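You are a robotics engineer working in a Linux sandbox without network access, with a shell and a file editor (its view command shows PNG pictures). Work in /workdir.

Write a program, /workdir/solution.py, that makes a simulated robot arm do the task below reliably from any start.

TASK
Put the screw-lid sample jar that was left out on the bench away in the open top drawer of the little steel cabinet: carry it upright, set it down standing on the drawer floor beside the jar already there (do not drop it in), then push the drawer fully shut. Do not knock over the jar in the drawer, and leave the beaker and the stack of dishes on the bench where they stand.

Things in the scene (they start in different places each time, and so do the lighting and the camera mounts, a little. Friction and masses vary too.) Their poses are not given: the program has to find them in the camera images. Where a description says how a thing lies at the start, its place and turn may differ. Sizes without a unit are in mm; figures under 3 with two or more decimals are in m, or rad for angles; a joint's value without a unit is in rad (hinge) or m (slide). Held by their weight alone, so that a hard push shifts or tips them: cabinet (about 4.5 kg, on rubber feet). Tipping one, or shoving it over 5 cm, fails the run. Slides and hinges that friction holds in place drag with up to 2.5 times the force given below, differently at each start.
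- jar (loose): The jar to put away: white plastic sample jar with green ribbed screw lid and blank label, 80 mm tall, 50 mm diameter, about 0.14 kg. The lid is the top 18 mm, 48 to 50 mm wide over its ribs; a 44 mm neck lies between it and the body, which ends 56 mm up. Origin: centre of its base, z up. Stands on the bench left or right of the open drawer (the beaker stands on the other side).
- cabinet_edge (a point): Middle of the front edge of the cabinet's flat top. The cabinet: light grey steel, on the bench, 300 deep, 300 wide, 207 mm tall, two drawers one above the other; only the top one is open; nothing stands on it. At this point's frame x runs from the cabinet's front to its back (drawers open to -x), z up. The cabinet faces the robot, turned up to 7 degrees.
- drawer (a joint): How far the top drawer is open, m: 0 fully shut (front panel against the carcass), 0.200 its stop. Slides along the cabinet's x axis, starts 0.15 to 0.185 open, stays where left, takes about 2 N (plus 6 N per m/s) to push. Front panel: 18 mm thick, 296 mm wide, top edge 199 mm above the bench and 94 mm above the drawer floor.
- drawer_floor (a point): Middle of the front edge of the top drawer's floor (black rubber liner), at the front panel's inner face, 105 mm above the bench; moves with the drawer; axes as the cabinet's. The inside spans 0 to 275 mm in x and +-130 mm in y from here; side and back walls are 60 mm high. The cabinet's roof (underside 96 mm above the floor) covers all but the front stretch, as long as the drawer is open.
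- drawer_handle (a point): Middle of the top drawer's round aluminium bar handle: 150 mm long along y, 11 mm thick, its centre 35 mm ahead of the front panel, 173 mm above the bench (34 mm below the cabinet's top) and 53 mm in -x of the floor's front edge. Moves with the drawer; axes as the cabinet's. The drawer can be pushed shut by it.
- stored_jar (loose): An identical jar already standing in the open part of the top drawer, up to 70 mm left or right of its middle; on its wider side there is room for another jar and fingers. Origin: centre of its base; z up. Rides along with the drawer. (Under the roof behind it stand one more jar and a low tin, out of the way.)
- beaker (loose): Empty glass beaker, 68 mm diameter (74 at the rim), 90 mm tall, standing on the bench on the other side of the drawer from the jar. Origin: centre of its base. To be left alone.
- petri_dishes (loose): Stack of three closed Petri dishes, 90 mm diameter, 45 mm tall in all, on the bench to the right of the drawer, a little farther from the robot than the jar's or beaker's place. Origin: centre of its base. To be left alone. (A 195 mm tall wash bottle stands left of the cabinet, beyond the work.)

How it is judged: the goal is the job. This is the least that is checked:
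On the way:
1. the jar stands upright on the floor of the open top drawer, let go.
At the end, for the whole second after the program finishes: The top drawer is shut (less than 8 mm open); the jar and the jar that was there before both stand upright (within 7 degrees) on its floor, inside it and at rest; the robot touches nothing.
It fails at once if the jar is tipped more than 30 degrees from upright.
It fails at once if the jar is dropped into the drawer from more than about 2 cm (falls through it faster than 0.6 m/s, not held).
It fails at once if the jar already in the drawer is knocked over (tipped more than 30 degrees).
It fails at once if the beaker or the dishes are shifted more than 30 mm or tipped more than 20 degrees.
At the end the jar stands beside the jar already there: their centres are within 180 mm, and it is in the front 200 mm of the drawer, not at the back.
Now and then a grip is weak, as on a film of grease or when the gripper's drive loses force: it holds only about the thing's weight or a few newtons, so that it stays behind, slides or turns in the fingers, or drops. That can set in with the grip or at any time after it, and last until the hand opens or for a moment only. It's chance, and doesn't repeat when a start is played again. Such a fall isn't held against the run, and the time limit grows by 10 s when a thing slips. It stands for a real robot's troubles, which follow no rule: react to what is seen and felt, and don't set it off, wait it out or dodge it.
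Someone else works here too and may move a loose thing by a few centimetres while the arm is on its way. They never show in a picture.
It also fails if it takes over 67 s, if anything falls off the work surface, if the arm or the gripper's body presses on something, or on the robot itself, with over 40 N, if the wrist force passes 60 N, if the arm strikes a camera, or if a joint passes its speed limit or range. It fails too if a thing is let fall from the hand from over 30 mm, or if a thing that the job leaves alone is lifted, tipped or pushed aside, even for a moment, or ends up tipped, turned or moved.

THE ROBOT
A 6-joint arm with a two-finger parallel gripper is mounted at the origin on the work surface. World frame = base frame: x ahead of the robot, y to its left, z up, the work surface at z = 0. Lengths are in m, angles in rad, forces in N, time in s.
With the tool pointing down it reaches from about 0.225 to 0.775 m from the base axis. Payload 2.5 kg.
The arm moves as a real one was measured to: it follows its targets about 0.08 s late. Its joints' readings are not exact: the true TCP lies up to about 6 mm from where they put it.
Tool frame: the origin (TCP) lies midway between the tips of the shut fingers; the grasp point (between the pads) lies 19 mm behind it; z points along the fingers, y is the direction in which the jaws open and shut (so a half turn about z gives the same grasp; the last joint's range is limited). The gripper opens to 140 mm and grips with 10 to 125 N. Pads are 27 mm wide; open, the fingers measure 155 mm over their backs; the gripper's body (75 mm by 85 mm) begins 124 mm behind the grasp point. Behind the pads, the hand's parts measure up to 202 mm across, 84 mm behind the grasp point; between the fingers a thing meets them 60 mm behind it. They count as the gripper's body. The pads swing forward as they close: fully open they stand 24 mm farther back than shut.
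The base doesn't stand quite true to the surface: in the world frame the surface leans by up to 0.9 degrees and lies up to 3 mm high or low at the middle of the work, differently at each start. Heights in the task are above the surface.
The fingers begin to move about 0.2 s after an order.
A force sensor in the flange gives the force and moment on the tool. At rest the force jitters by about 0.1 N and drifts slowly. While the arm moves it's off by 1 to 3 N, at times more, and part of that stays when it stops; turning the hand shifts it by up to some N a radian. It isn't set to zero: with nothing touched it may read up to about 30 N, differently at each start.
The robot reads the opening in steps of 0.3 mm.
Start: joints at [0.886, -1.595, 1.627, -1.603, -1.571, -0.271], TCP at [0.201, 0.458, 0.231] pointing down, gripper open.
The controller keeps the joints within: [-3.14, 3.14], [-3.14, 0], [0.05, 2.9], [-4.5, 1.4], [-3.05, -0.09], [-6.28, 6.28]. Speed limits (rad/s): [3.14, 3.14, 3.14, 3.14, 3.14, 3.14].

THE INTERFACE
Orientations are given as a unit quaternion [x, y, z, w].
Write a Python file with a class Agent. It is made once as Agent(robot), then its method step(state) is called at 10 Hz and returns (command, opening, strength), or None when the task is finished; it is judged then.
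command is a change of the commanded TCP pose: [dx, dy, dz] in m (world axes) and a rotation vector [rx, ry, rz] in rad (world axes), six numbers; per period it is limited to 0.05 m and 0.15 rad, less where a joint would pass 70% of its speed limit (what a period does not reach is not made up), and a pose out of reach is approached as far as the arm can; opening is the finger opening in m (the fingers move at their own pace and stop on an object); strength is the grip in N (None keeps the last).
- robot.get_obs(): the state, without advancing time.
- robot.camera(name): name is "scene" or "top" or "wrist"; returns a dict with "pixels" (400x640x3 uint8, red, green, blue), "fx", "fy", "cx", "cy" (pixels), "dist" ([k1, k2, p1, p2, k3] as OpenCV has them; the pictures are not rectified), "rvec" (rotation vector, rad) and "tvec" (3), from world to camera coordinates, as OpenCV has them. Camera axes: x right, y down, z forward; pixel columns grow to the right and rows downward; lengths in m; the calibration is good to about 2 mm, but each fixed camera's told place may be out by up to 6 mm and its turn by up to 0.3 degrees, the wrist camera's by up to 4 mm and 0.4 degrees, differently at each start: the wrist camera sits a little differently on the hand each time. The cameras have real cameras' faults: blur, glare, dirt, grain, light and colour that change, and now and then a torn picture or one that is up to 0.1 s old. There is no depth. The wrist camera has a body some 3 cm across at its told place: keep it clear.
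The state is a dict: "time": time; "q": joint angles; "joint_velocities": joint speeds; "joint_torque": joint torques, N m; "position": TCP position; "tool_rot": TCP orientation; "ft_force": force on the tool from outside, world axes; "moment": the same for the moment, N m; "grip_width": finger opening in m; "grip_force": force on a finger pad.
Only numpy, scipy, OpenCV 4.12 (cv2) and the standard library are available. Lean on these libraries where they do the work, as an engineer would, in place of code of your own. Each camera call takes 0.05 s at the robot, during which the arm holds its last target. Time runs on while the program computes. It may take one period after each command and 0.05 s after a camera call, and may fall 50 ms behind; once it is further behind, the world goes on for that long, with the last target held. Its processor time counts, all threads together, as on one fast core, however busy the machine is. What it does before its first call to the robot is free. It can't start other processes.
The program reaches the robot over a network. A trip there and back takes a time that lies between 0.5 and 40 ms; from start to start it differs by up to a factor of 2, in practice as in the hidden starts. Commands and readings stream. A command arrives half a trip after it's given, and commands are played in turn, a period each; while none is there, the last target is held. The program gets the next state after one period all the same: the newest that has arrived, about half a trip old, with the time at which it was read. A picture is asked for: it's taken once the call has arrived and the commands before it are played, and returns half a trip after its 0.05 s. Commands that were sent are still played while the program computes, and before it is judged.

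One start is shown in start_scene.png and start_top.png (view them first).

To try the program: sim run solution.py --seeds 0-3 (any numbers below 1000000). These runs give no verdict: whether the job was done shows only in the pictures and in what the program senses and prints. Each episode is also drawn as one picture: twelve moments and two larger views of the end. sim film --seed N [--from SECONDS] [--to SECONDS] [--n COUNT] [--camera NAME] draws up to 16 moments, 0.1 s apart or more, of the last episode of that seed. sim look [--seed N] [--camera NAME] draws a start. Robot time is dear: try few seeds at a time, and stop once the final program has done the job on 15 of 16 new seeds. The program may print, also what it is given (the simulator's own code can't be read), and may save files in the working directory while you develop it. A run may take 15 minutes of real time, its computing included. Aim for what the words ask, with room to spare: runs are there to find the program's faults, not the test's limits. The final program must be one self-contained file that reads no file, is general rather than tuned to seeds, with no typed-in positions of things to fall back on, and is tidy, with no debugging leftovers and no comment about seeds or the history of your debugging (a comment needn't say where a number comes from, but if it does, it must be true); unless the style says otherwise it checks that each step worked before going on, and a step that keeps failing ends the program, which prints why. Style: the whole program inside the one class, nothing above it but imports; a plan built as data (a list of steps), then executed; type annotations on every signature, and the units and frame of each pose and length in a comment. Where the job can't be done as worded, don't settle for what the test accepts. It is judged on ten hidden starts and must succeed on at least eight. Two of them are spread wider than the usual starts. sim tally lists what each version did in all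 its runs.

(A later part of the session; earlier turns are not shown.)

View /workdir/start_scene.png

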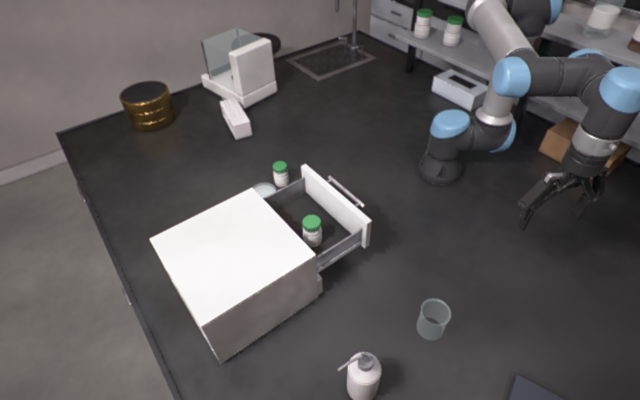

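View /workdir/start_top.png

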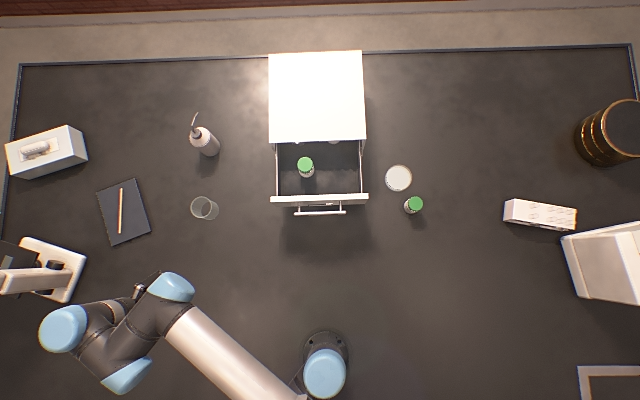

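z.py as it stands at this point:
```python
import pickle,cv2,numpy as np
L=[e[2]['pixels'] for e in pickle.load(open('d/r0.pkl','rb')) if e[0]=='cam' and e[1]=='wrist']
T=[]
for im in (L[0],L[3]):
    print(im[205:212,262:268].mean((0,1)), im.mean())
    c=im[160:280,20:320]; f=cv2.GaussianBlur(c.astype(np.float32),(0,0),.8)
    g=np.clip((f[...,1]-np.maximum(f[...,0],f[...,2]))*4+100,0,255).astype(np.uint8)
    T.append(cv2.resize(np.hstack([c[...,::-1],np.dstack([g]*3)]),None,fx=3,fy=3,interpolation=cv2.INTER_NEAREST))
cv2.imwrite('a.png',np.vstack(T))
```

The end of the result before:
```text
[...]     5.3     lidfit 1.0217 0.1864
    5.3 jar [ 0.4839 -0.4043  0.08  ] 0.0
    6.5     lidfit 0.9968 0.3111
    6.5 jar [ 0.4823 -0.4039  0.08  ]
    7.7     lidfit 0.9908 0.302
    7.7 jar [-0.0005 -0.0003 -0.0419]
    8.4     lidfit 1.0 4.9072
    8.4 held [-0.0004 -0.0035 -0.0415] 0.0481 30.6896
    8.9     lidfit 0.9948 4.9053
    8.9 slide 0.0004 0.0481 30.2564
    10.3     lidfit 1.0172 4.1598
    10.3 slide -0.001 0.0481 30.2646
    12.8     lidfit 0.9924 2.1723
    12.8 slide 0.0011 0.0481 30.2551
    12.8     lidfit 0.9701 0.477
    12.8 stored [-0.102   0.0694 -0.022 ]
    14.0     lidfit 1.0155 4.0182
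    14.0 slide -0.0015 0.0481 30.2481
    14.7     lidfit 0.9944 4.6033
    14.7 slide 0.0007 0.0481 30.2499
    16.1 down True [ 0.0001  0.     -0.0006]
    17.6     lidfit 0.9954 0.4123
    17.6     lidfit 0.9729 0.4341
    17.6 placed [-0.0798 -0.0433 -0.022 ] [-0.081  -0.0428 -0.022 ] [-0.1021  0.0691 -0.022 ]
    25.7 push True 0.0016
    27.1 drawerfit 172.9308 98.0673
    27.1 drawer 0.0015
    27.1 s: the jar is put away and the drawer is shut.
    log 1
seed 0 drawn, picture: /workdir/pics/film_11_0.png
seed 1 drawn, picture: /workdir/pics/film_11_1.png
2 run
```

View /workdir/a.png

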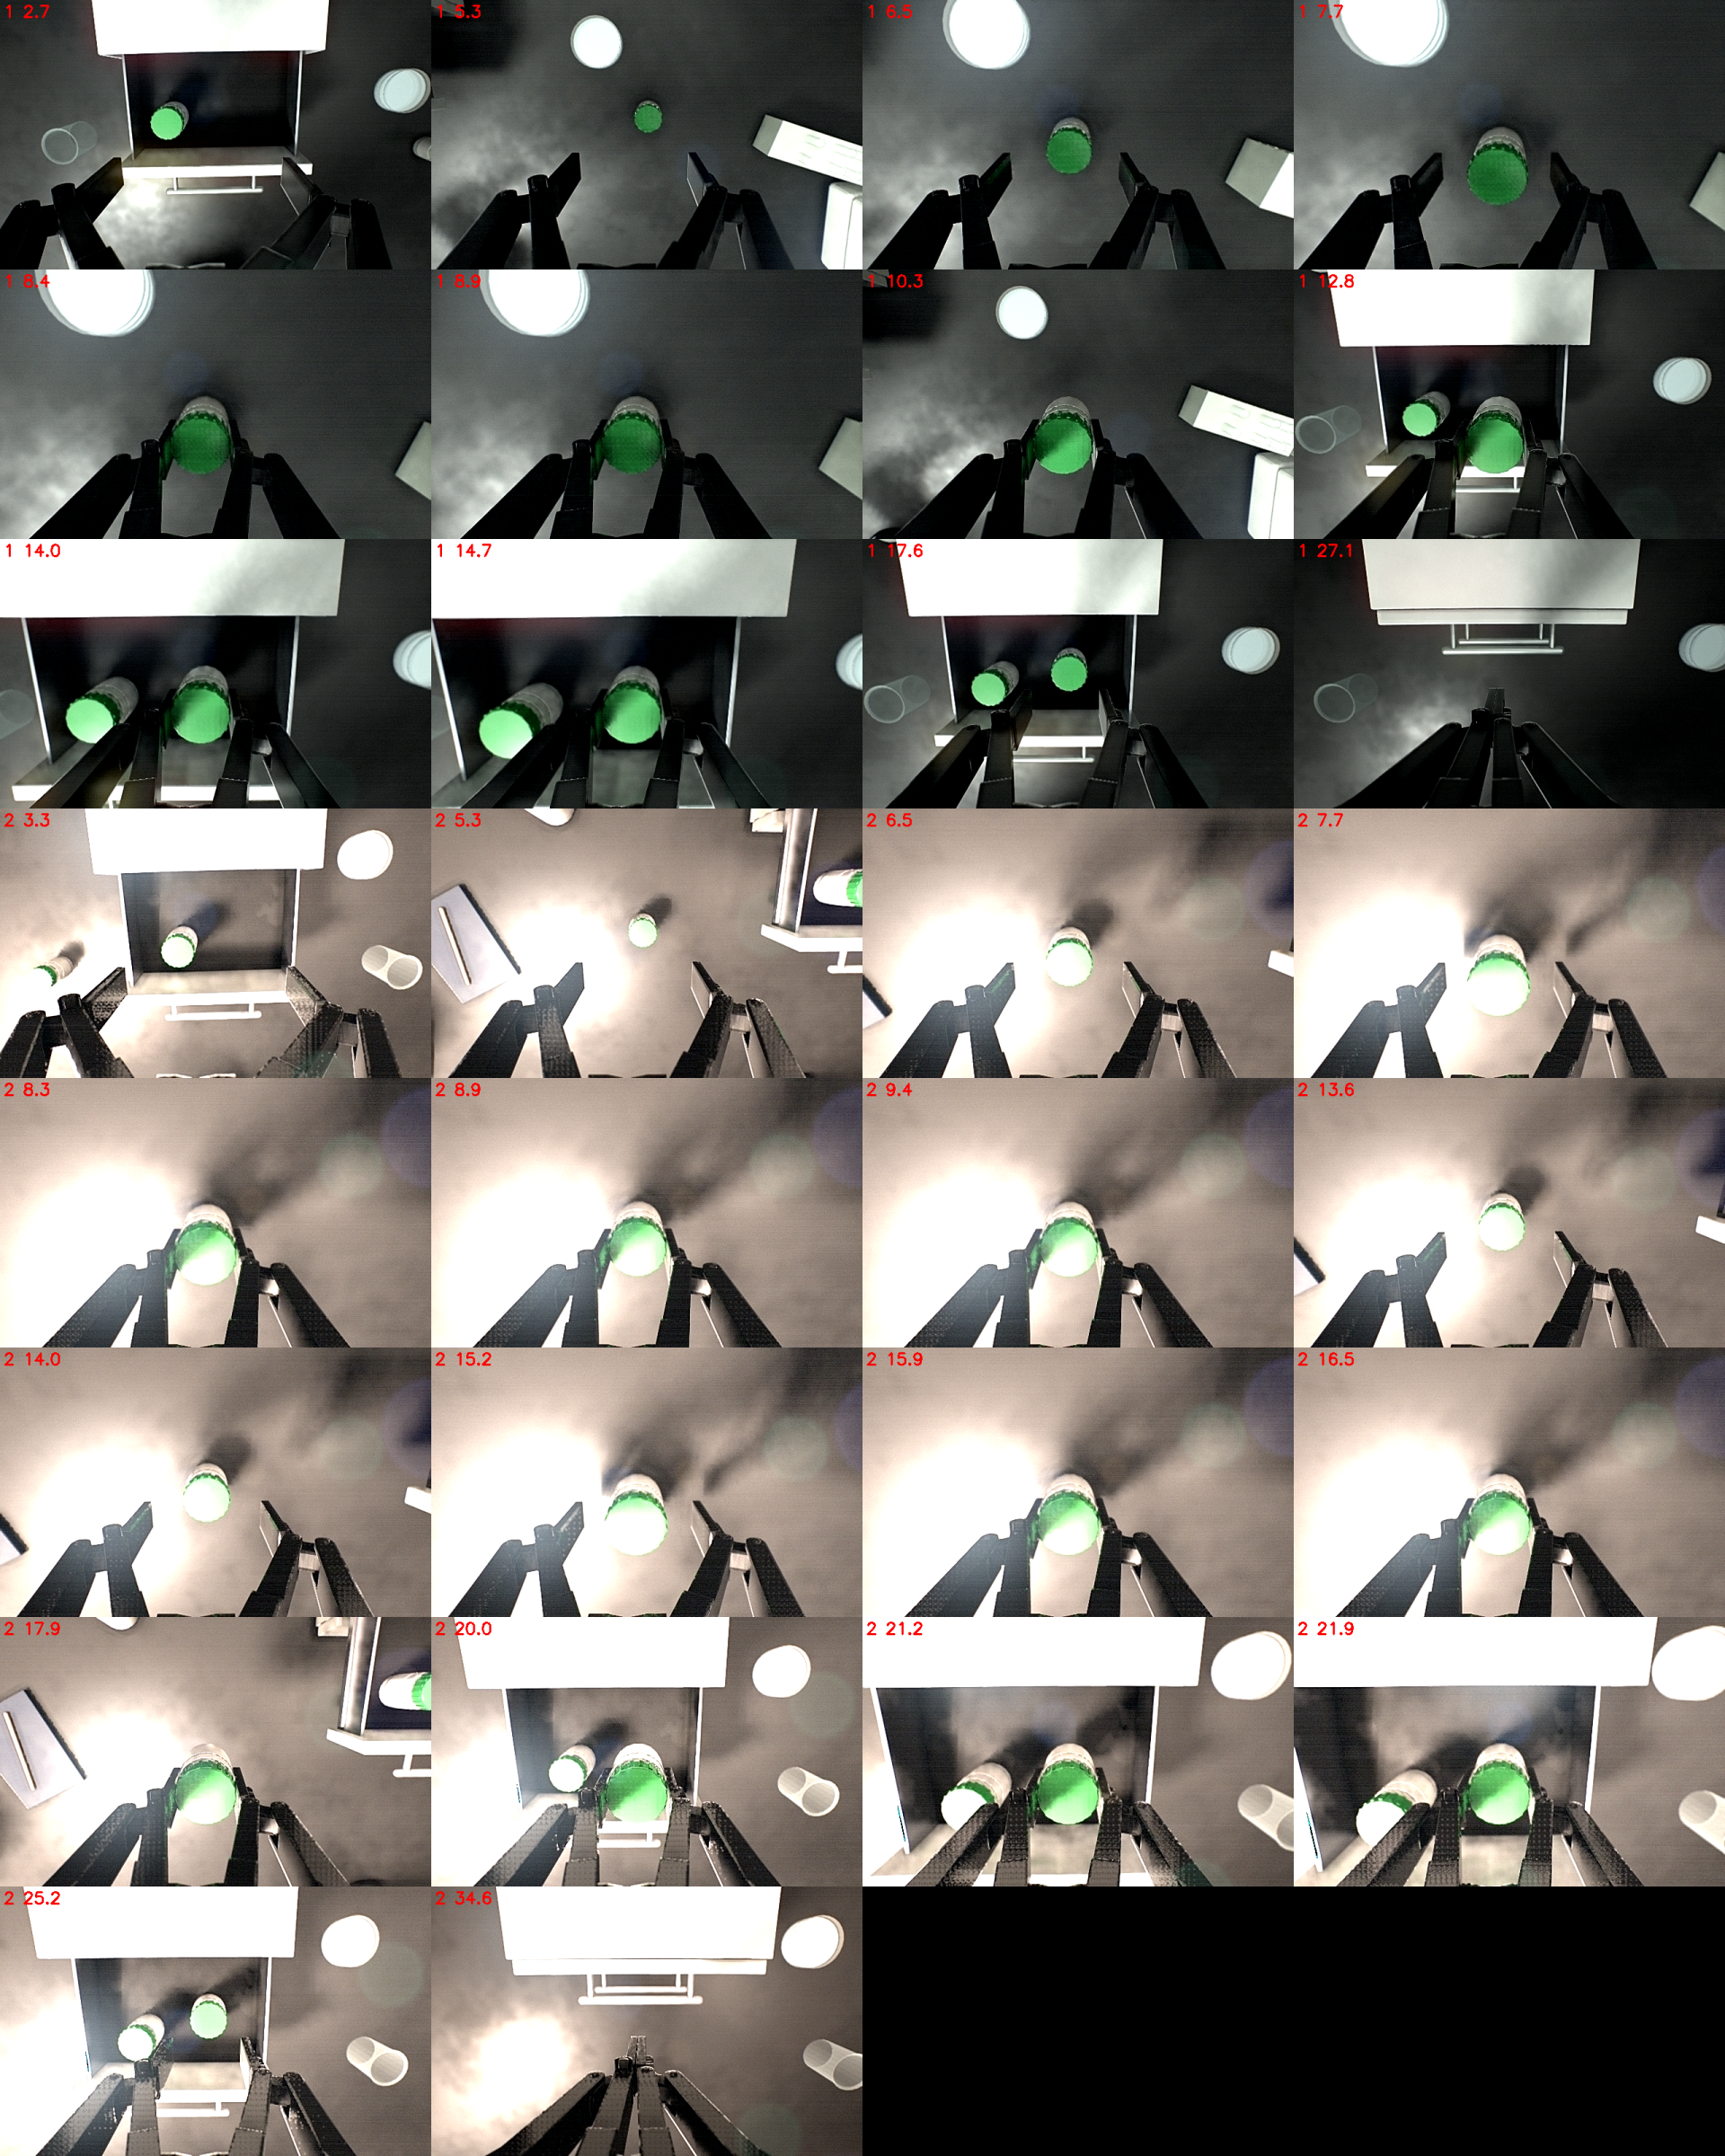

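```bash
cd /workdir; cat > tr.py <<'E'
import pickle,sys,numpy as np
import matplotlib; matplotlib.use('Agg'); import matplotlib.pyplot as plt
E
python3 tr.py 2>&1 | tail -1; cat > tr.py <<'E'
import pickle,sys,numpy as np
np.set_printoptions(precision=4,suppress=True,linewidth=200)
L=pickle.load(open(f'd/r{sys.argv[1]}.pkl','rb')); S=[e[1] for e in L if e[0]=='st']; f0=S[0]['ft_force']
a,b=map(float,sys.argv[2:4])
for s in S:
    if a<=s['time']<=b: print(f"{s['time']:.2f}",s['position'],(s['ft_force']-f0).round(1),round(s['grip_width'],4),round(s['grip_force'],1))
E
python3 tr.py 1 14.6 16.9; echo; python3 tr.py 1 23.5 26; echo; python3 tr.py 2 7.7 12.5; python3 tr.py 2 22.9 23.8;python3 tr.py 2 32.4 33.3
cat > z.py <<'E'
import pickle,cv2,numpy as np
T=[]
for r,ks in ((1,(4,7,8)),(2,(4,5,6))):
  L=[e[2]['pixels'] for e in pickle.load(open(f'd/r{r}.pkl','rb')) if e[0]=='cam' and e[1]=='wrist']
  row=[]
  for k in ks:
    c=L[k][170:320,220:380]; f=cv2.GaussianBlur(c.astype(np.float32),(0,0),.8)
    gg=f[...,1]-np.maximum(f[...,0],f[...,2])
    g=np.clip(gg*2+50,0,255).astype(np.uint8); g=np.dstack([g]*3); g[gg>20,2]=255
    row.append(cv2.resize(np.hstack([c[...,::-1],g]),None,fx=2,fy=2,interpolation=cv2.INTER_NEAREST))
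  T.append(np.hstack(row))
cv2.imwrite('a.png',np.vstack(T))
E
python3 z.py
```

View /workdir/a.png

View /workdir/pics/film_11_1.png

```text
ModuleNotFoundError: No module named 'matplotlib'
14.67 [0.5596 0.0605 0.1525] [-3.1  0.4 -1.4] 0.0481 30.2
14.85 [0.5597 0.0605 0.1524] [-3.3  0.5 -0.9] 0.0481 30.2
14.95 [0.5597 0.0604 0.1516] [-3.9  0.2 -1.4] 0.0481 30.2
15.05 [0.5597 0.0605 0.1506] [-3.9  0.1 -1.5] 0.0481 30.2
15.15 [0.5597 0.0605 0.1496] [-3.9 -1.1 -1.3] 0.0481 30.3
15.25 [0.5597 0.0605 0.1486] [-3.4 -0.1 -2.2] 0.0481 30.2
15.35 [0.5597 0.0605 0.1476] [-3.1 -0.4 -1.5] 0.0481 30.2
15.45 [0.5597 0.0605 0.1466] [-3.3 -0.5 -1.3] 0.0481 30.2
15.55 [0.5597 0.0605 0.1456] [-3.7 -0.2 -1.8] 0.0481 30.2
15.65 [0.5597 0.0605 0.1446] [-3.9 -0.4 -2.1] 0.0481 30.2
15.75 [0.5597 0.0605 0.1436] [-4.2  0.5 -1.9] 0.0481 30.3
15.85 [0.5597 0.0605 0.1426] [-5.  -0.1  2. ] 0.0481 30.6
15.95 [0.5599 0.0604 0.1424] [-7.7 -0.2  7.9] 0.0481 31.0
16.05 [0.5597 0.0605 0.1426] [-5.2 -0.  -0.1] 0.0481 30.4
16.15 [0.5597 0.0605 0.1426] [-4.7 -0.2  0.1] 0.0481 30.4
16.25 [0.5597 0.0604 0.1427] [-5.  -0.4  0.2] 0.0481 30.4
16.35 [0.5597 0.0605 0.1427] [-5.  -0.4  0.2] 0.0481 30.4
16.45 [0.5598 0.0604 0.1427] [-4.2 -0.2  0.4] 0.0617 0.0
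16.55 [0.5598 0.0605 0.1427] [-4.6  0.   0.2] 0.0639 0.0
16.65 [0.5598 0.0604 0.1427] [-4.2 -0.1  0.3] 0.0639 0.0
16.75 [0.5597 0.0605 0.1431] [-4.5  0.1 -0.5] 0.0639 0.0
16.85 [0.5595 0.0605 0.1482] [-2.8  0.5 -2.7] 0.0639 0.0

23.53 [0.5501 0.1054 0.1526] [-7.5 -4.5 -2.5] 0.0 2.2
23.63 [0.5507 0.1055 0.1526] [-7.6 -4.6 -2.7] 0.0 2.1
23.73 [0.5515 0.1056 0.1526] [-7.5 -4.6 -2.9] 0.0 2.1
23.83 [0.5523 0.1057 0.1526] [-6.8 -5.2 -2.4] 0.0 2.1
23.93 [0.5531 0.1058 0.1526] [-7.1 -4.5 -2.9] 0.0 2.1
24.03 [0.5539 0.1059 0.1526] [-7.2 -4.3 -3. ] 0.0 2.1
24.13 [0.5547 0.106  0.1526] [-8.1 -4.5 -2.4] 0.0 2.1
24.23 [0.5555 0.1061 0.1526] [-7.9 -4.3 -2.4] 0.0 2.1
24.33 [0.5563 0.1062 0.1526] [-7.8 -4.7 -2.3] 0.0 2.1
24.43 [0.5571 0.1063 0.1526] [-8.2 -4.4 -2.8] 0.0 2.1
24.53 [0.5579 0.1064 0.1526] [-7.6 -4.1 -2.9] 0.0 2.1
24.63 [0.5587 0.1065 0.1526] [-7.2 -4.4 -2.9] 0.0 2.1
24.73 [0.5595 0.1066 0.1526] [-7.3 -4.1 -2.5] 0.0 2.1
24.83 [0.5603 0.1067 0.1525] [-7.8 -4.2 -2.5] 0.0 2.1
24.93 [0.561  0.1068 0.1525] [-7.2 -4.4 -2.7] 0.0 2.1
25.03 [0.5618 0.1069 0.1525] [-7.  -4.6 -2.7] 0.0 2.1
25.13 [0.5626 0.107  0.1525] [-7.1 -4.  -2.4] 0.0 2.1
25.23 [0.5634 0.1071 0.1526] [-7.6 -4.1 -2.1] 0.0 2.1
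25.33 [0.5638 0.1071 0.1525] [-13.6  -5.    1. ] 0.0 5.4
25.43 [0.5641 0.1071 0.1524] [-20.2  -6.2   4.7] 0.0 8.7
25.53 [0.5642 0.1071 0.1524] [-24.   -6.6   6.4] 0.0 10.8
25.63 [0.5641 0.1071 0.1525] [-19.6  -6.5   3.5] 0.0 8.3
25.73 [0.5641 0.1071 0.1525] [-18.8  -6.4   3.2] 0.0 8.1
25.83 [0.5638 0.1071 0.1525] [-12.4  -5.3   0.8] 0.0 5.1
25.93 [0.5614 0.1074 0.153 ] [-1.6  0.3  0.4] 0.0 0.0

7.83 [0.498  0.3411 0.0381] [ 4.8 -3.9 -0. ] 0.1001 0.0
7.93 [0.4979 0.3411 0.0381] [ 5.2 -3.8 -0.3] 0.1001 0.0
8.03 [0.4979 0.3411 0.0382] [ 4.9 -4.1 -0.4] 0.084 0.0
8.13 [0.4979 0.3411 0.0381] [ 5.3 -3.9 -0.5] 0.0589 0.0
8.23 [0.4982 0.3412 0.0385] [ 5.  -4.5  3.5] 0.0484 30.5
8.33 [0.4982 0.3412 0.0385] [ 4.8 -4.9  3.1] 0.0484 30.5
8.51 [0.4979 0.3411 0.0387] [ 4.6 -3.6 -1.3] 0.0495 5.8
8.61 [0.4977 0.3411 0.0422] [ 4.1 -5.4 -2.5] 0.0498 5.1
8.71 [0.4979 0.3411 0.0488] [ 4.4 -5.5  0.3] 0.0498 4.1
8.81 [0.4981 0.3411 0.0526] [ 4.4 -4.8 -0.5] 0.0498 3.5
8.91 [0.498  0.3411 0.0532] [ 4.5 -4.5 -0.8] 0.0495 5.2
9.08 [0.4981 0.341  0.0532] [ 3.2 -4.4  0. ] 0.0495 5.3
9.18 [0.4986 0.3408 0.0531] [ 3.6 -4.3  0.2] 0.0495 5.3
9.28 [0.4992 0.3406 0.0531] [ 3.8 -4.4  0.6] 0.0495 5.3
9.38 [0.4993 0.3405 0.0531] [ 4.  -4.1  0.3] 0.0495 5.3
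9.56 [0.4994 0.3405 0.053 ] [ 4.1 -4.4  0.8] 0.0495 5.4
9.66 [0.4994 0.3405 0.0521] [ 4.  -5.4  0.8] 0.0495 5.6
9.76 [0.4994 0.3405 0.0511] [ 4.3 -5.2  0.6] 0.0495 5.9
9.86 [0.4994 0.3405 0.0501] [ 3.9 -4.8  0.9] 0.0495 6.2
9.96 [0.4994 0.3405 0.0491] [ 4.  -5.4  1.2] 0.0495 6.4
10.06 [0.4994 0.3405 0.0481] [ 4.3 -4.1  0.9] 0.0495 5.4
10.16 [0.4994 0.3405 0.0471] [ 4.5 -3.9  0.8] 0.0495 5.3
10.26 [0.4994 0.3405 0.0461] [ 4.  -4.7  0.5] 0.0495 5.3
10.36 [0.4994 0.3405 0.0452] [ 4.3 -5.2  1. ] 0.0498 5.3
10.46 [0.4994 0.3405 0.0441] [ 4.5 -4.1  0.3] 0.0498 5.3
10.56 [0.4994 0.3405 0.0431] [ 4.1 -4.1  0.8] 0.0498 5.3
10.66 [0.4994 0.3406 0.0421] [ 5.  -4.9  1. ] 0.0498 5.3
10.76 [0.4994 0.3406 0.0411] [ 3.8 -4.5  1.3] 0.0498 5.3
10.86 [0.4994 0.3406 0.0402] [ 4.  -4.   1.2] 0.0498 5.3
10.96 [0.4994 0.3406 0.0392] [ 4.6 -3.8  0.1] 0.0498 5.2
11.06 [0.4994 0.3406 0.0381] [ 4.6 -4.2  0.5] 0.0498 5.2
11.16 [0.4994 0.3406 0.0371] [ 3.5 -4.  -0.2] 0.0498 5.1
11.26 [0.4994 0.3406 0.0361] [ 3.4 -4.7  0.2] 0.0498 5.1
11.36 [0.4994 0.3406 0.0351] [ 3.4 -4.2  0. ] 0.0498 5.1
11.46 [0.4994 0.3406 0.0341] [ 4.6 -4.3  0. ] 0.0498 5.2
11.56 [0.4994 0.3406 0.0331] [ 4.  -3.9  0.6] 0.0498 5.2
11.66 [0.4994 0.3406 0.0322] [ 4.3 -4.1  1. ] 0.0498 5.3
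11.76 [0.4994 0.3406 0.0312] [ 4.4 -4.4  0.9] 0.0498 5.4
11.86 [0.4994 0.3406 0.0301] [ 4.5 -4.1  0.5] 0.0498 5.5
11.96 [0.4994 0.3406 0.0292] [ 5.5 -4.1  0.2] 0.0498 5.6
12.06 [0.4994 0.3406 0.0283] [ 4.7 -4.1 -0.2] 0.0498 5.7
12.16 [0.4994 0.3405 0.0281] [ 4.5 -4.   0.3] 0.0498 5.7
12.26 [0.4994 0.3406 0.0281] [ 4.7 -4.2  0.2] 0.0498 5.3
12.36 [0.4994 0.3406 0.0281] [ 4.7 -4.4 -0.1] 0.0498 5.3
12.46 [0.4994 0.3405 0.0281] [ 4.4 -4.5 -0.5] 0.0659 0.0
22.97 [ 0.565  -0.0735  0.1433] [ 4.  -5.1 -1.6] 0.0484 30.1
23.07 [ 0.565  -0.0735  0.1424] [ 3.8 -5.3 -1. ] 0.0484 30.1
23.17 [ 0.565  -0.0735  0.1413] [ 4.1 -4.5 -2. ] 0.0484 30.1
23.27 [ 0.565  -0.0735  0.1403] [ 3.4 -4.3 -0.6] 0.0484 30.2
23.37 [ 0.5653 -0.0736  0.14  ] [ 1.4 -2.4 11. ] 0.0484 31.0
23.47 [ 0.5656 -0.0736  0.1399] [ 1.7 -2.6 12.5] 0.0484 31.2
23.57 [ 0.5655 -0.0735  0.14  ] [ 4.7 -3.6  5.1] 0.0484 30.6
23.67 [ 0.5655 -0.0736  0.1401] [ 4.6 -3.8  5.2] 0.0484 30.6
23.77 [ 0.5655 -0.0736  0.1401] [ 4.6 -3.9  5.4] 0.0484 30.6
32.45 [ 0.5836 -0.024   0.1529] [ 0.6 -7.1 -0.5] 0.0 1.5
32.55 [ 0.5844 -0.0241  0.1529] [ 0.6 -7.7 -0.3] 0.0 1.5
32.65 [ 0.5852 -0.0242  0.1529] [ 0.7 -8.5  0.4] 0.0 1.5
32.75 [ 0.586  -0.0242  0.1529] [ 0.8 -7.5  1. ] 0.0 1.5
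32.85 [ 0.5868 -0.0243  0.1529] [-0.5 -7.5  0.4] 0.0 1.5
32.95 [ 0.5872 -0.0244  0.1529] [-6.  -7.2  3.4] 0.0 4.5
33.05 [ 0.5873 -0.0244  0.1528] [-9.2 -6.6  5.8] 0.0 6.1
33.15 [ 0.5872 -0.0244  0.1529] [-4.6 -7.1  2.8] 0.0 3.9
33.25 [ 0.5871 -0.0244  0.1529] [-4.3 -7.2  2.8] 0.0 3.7
```

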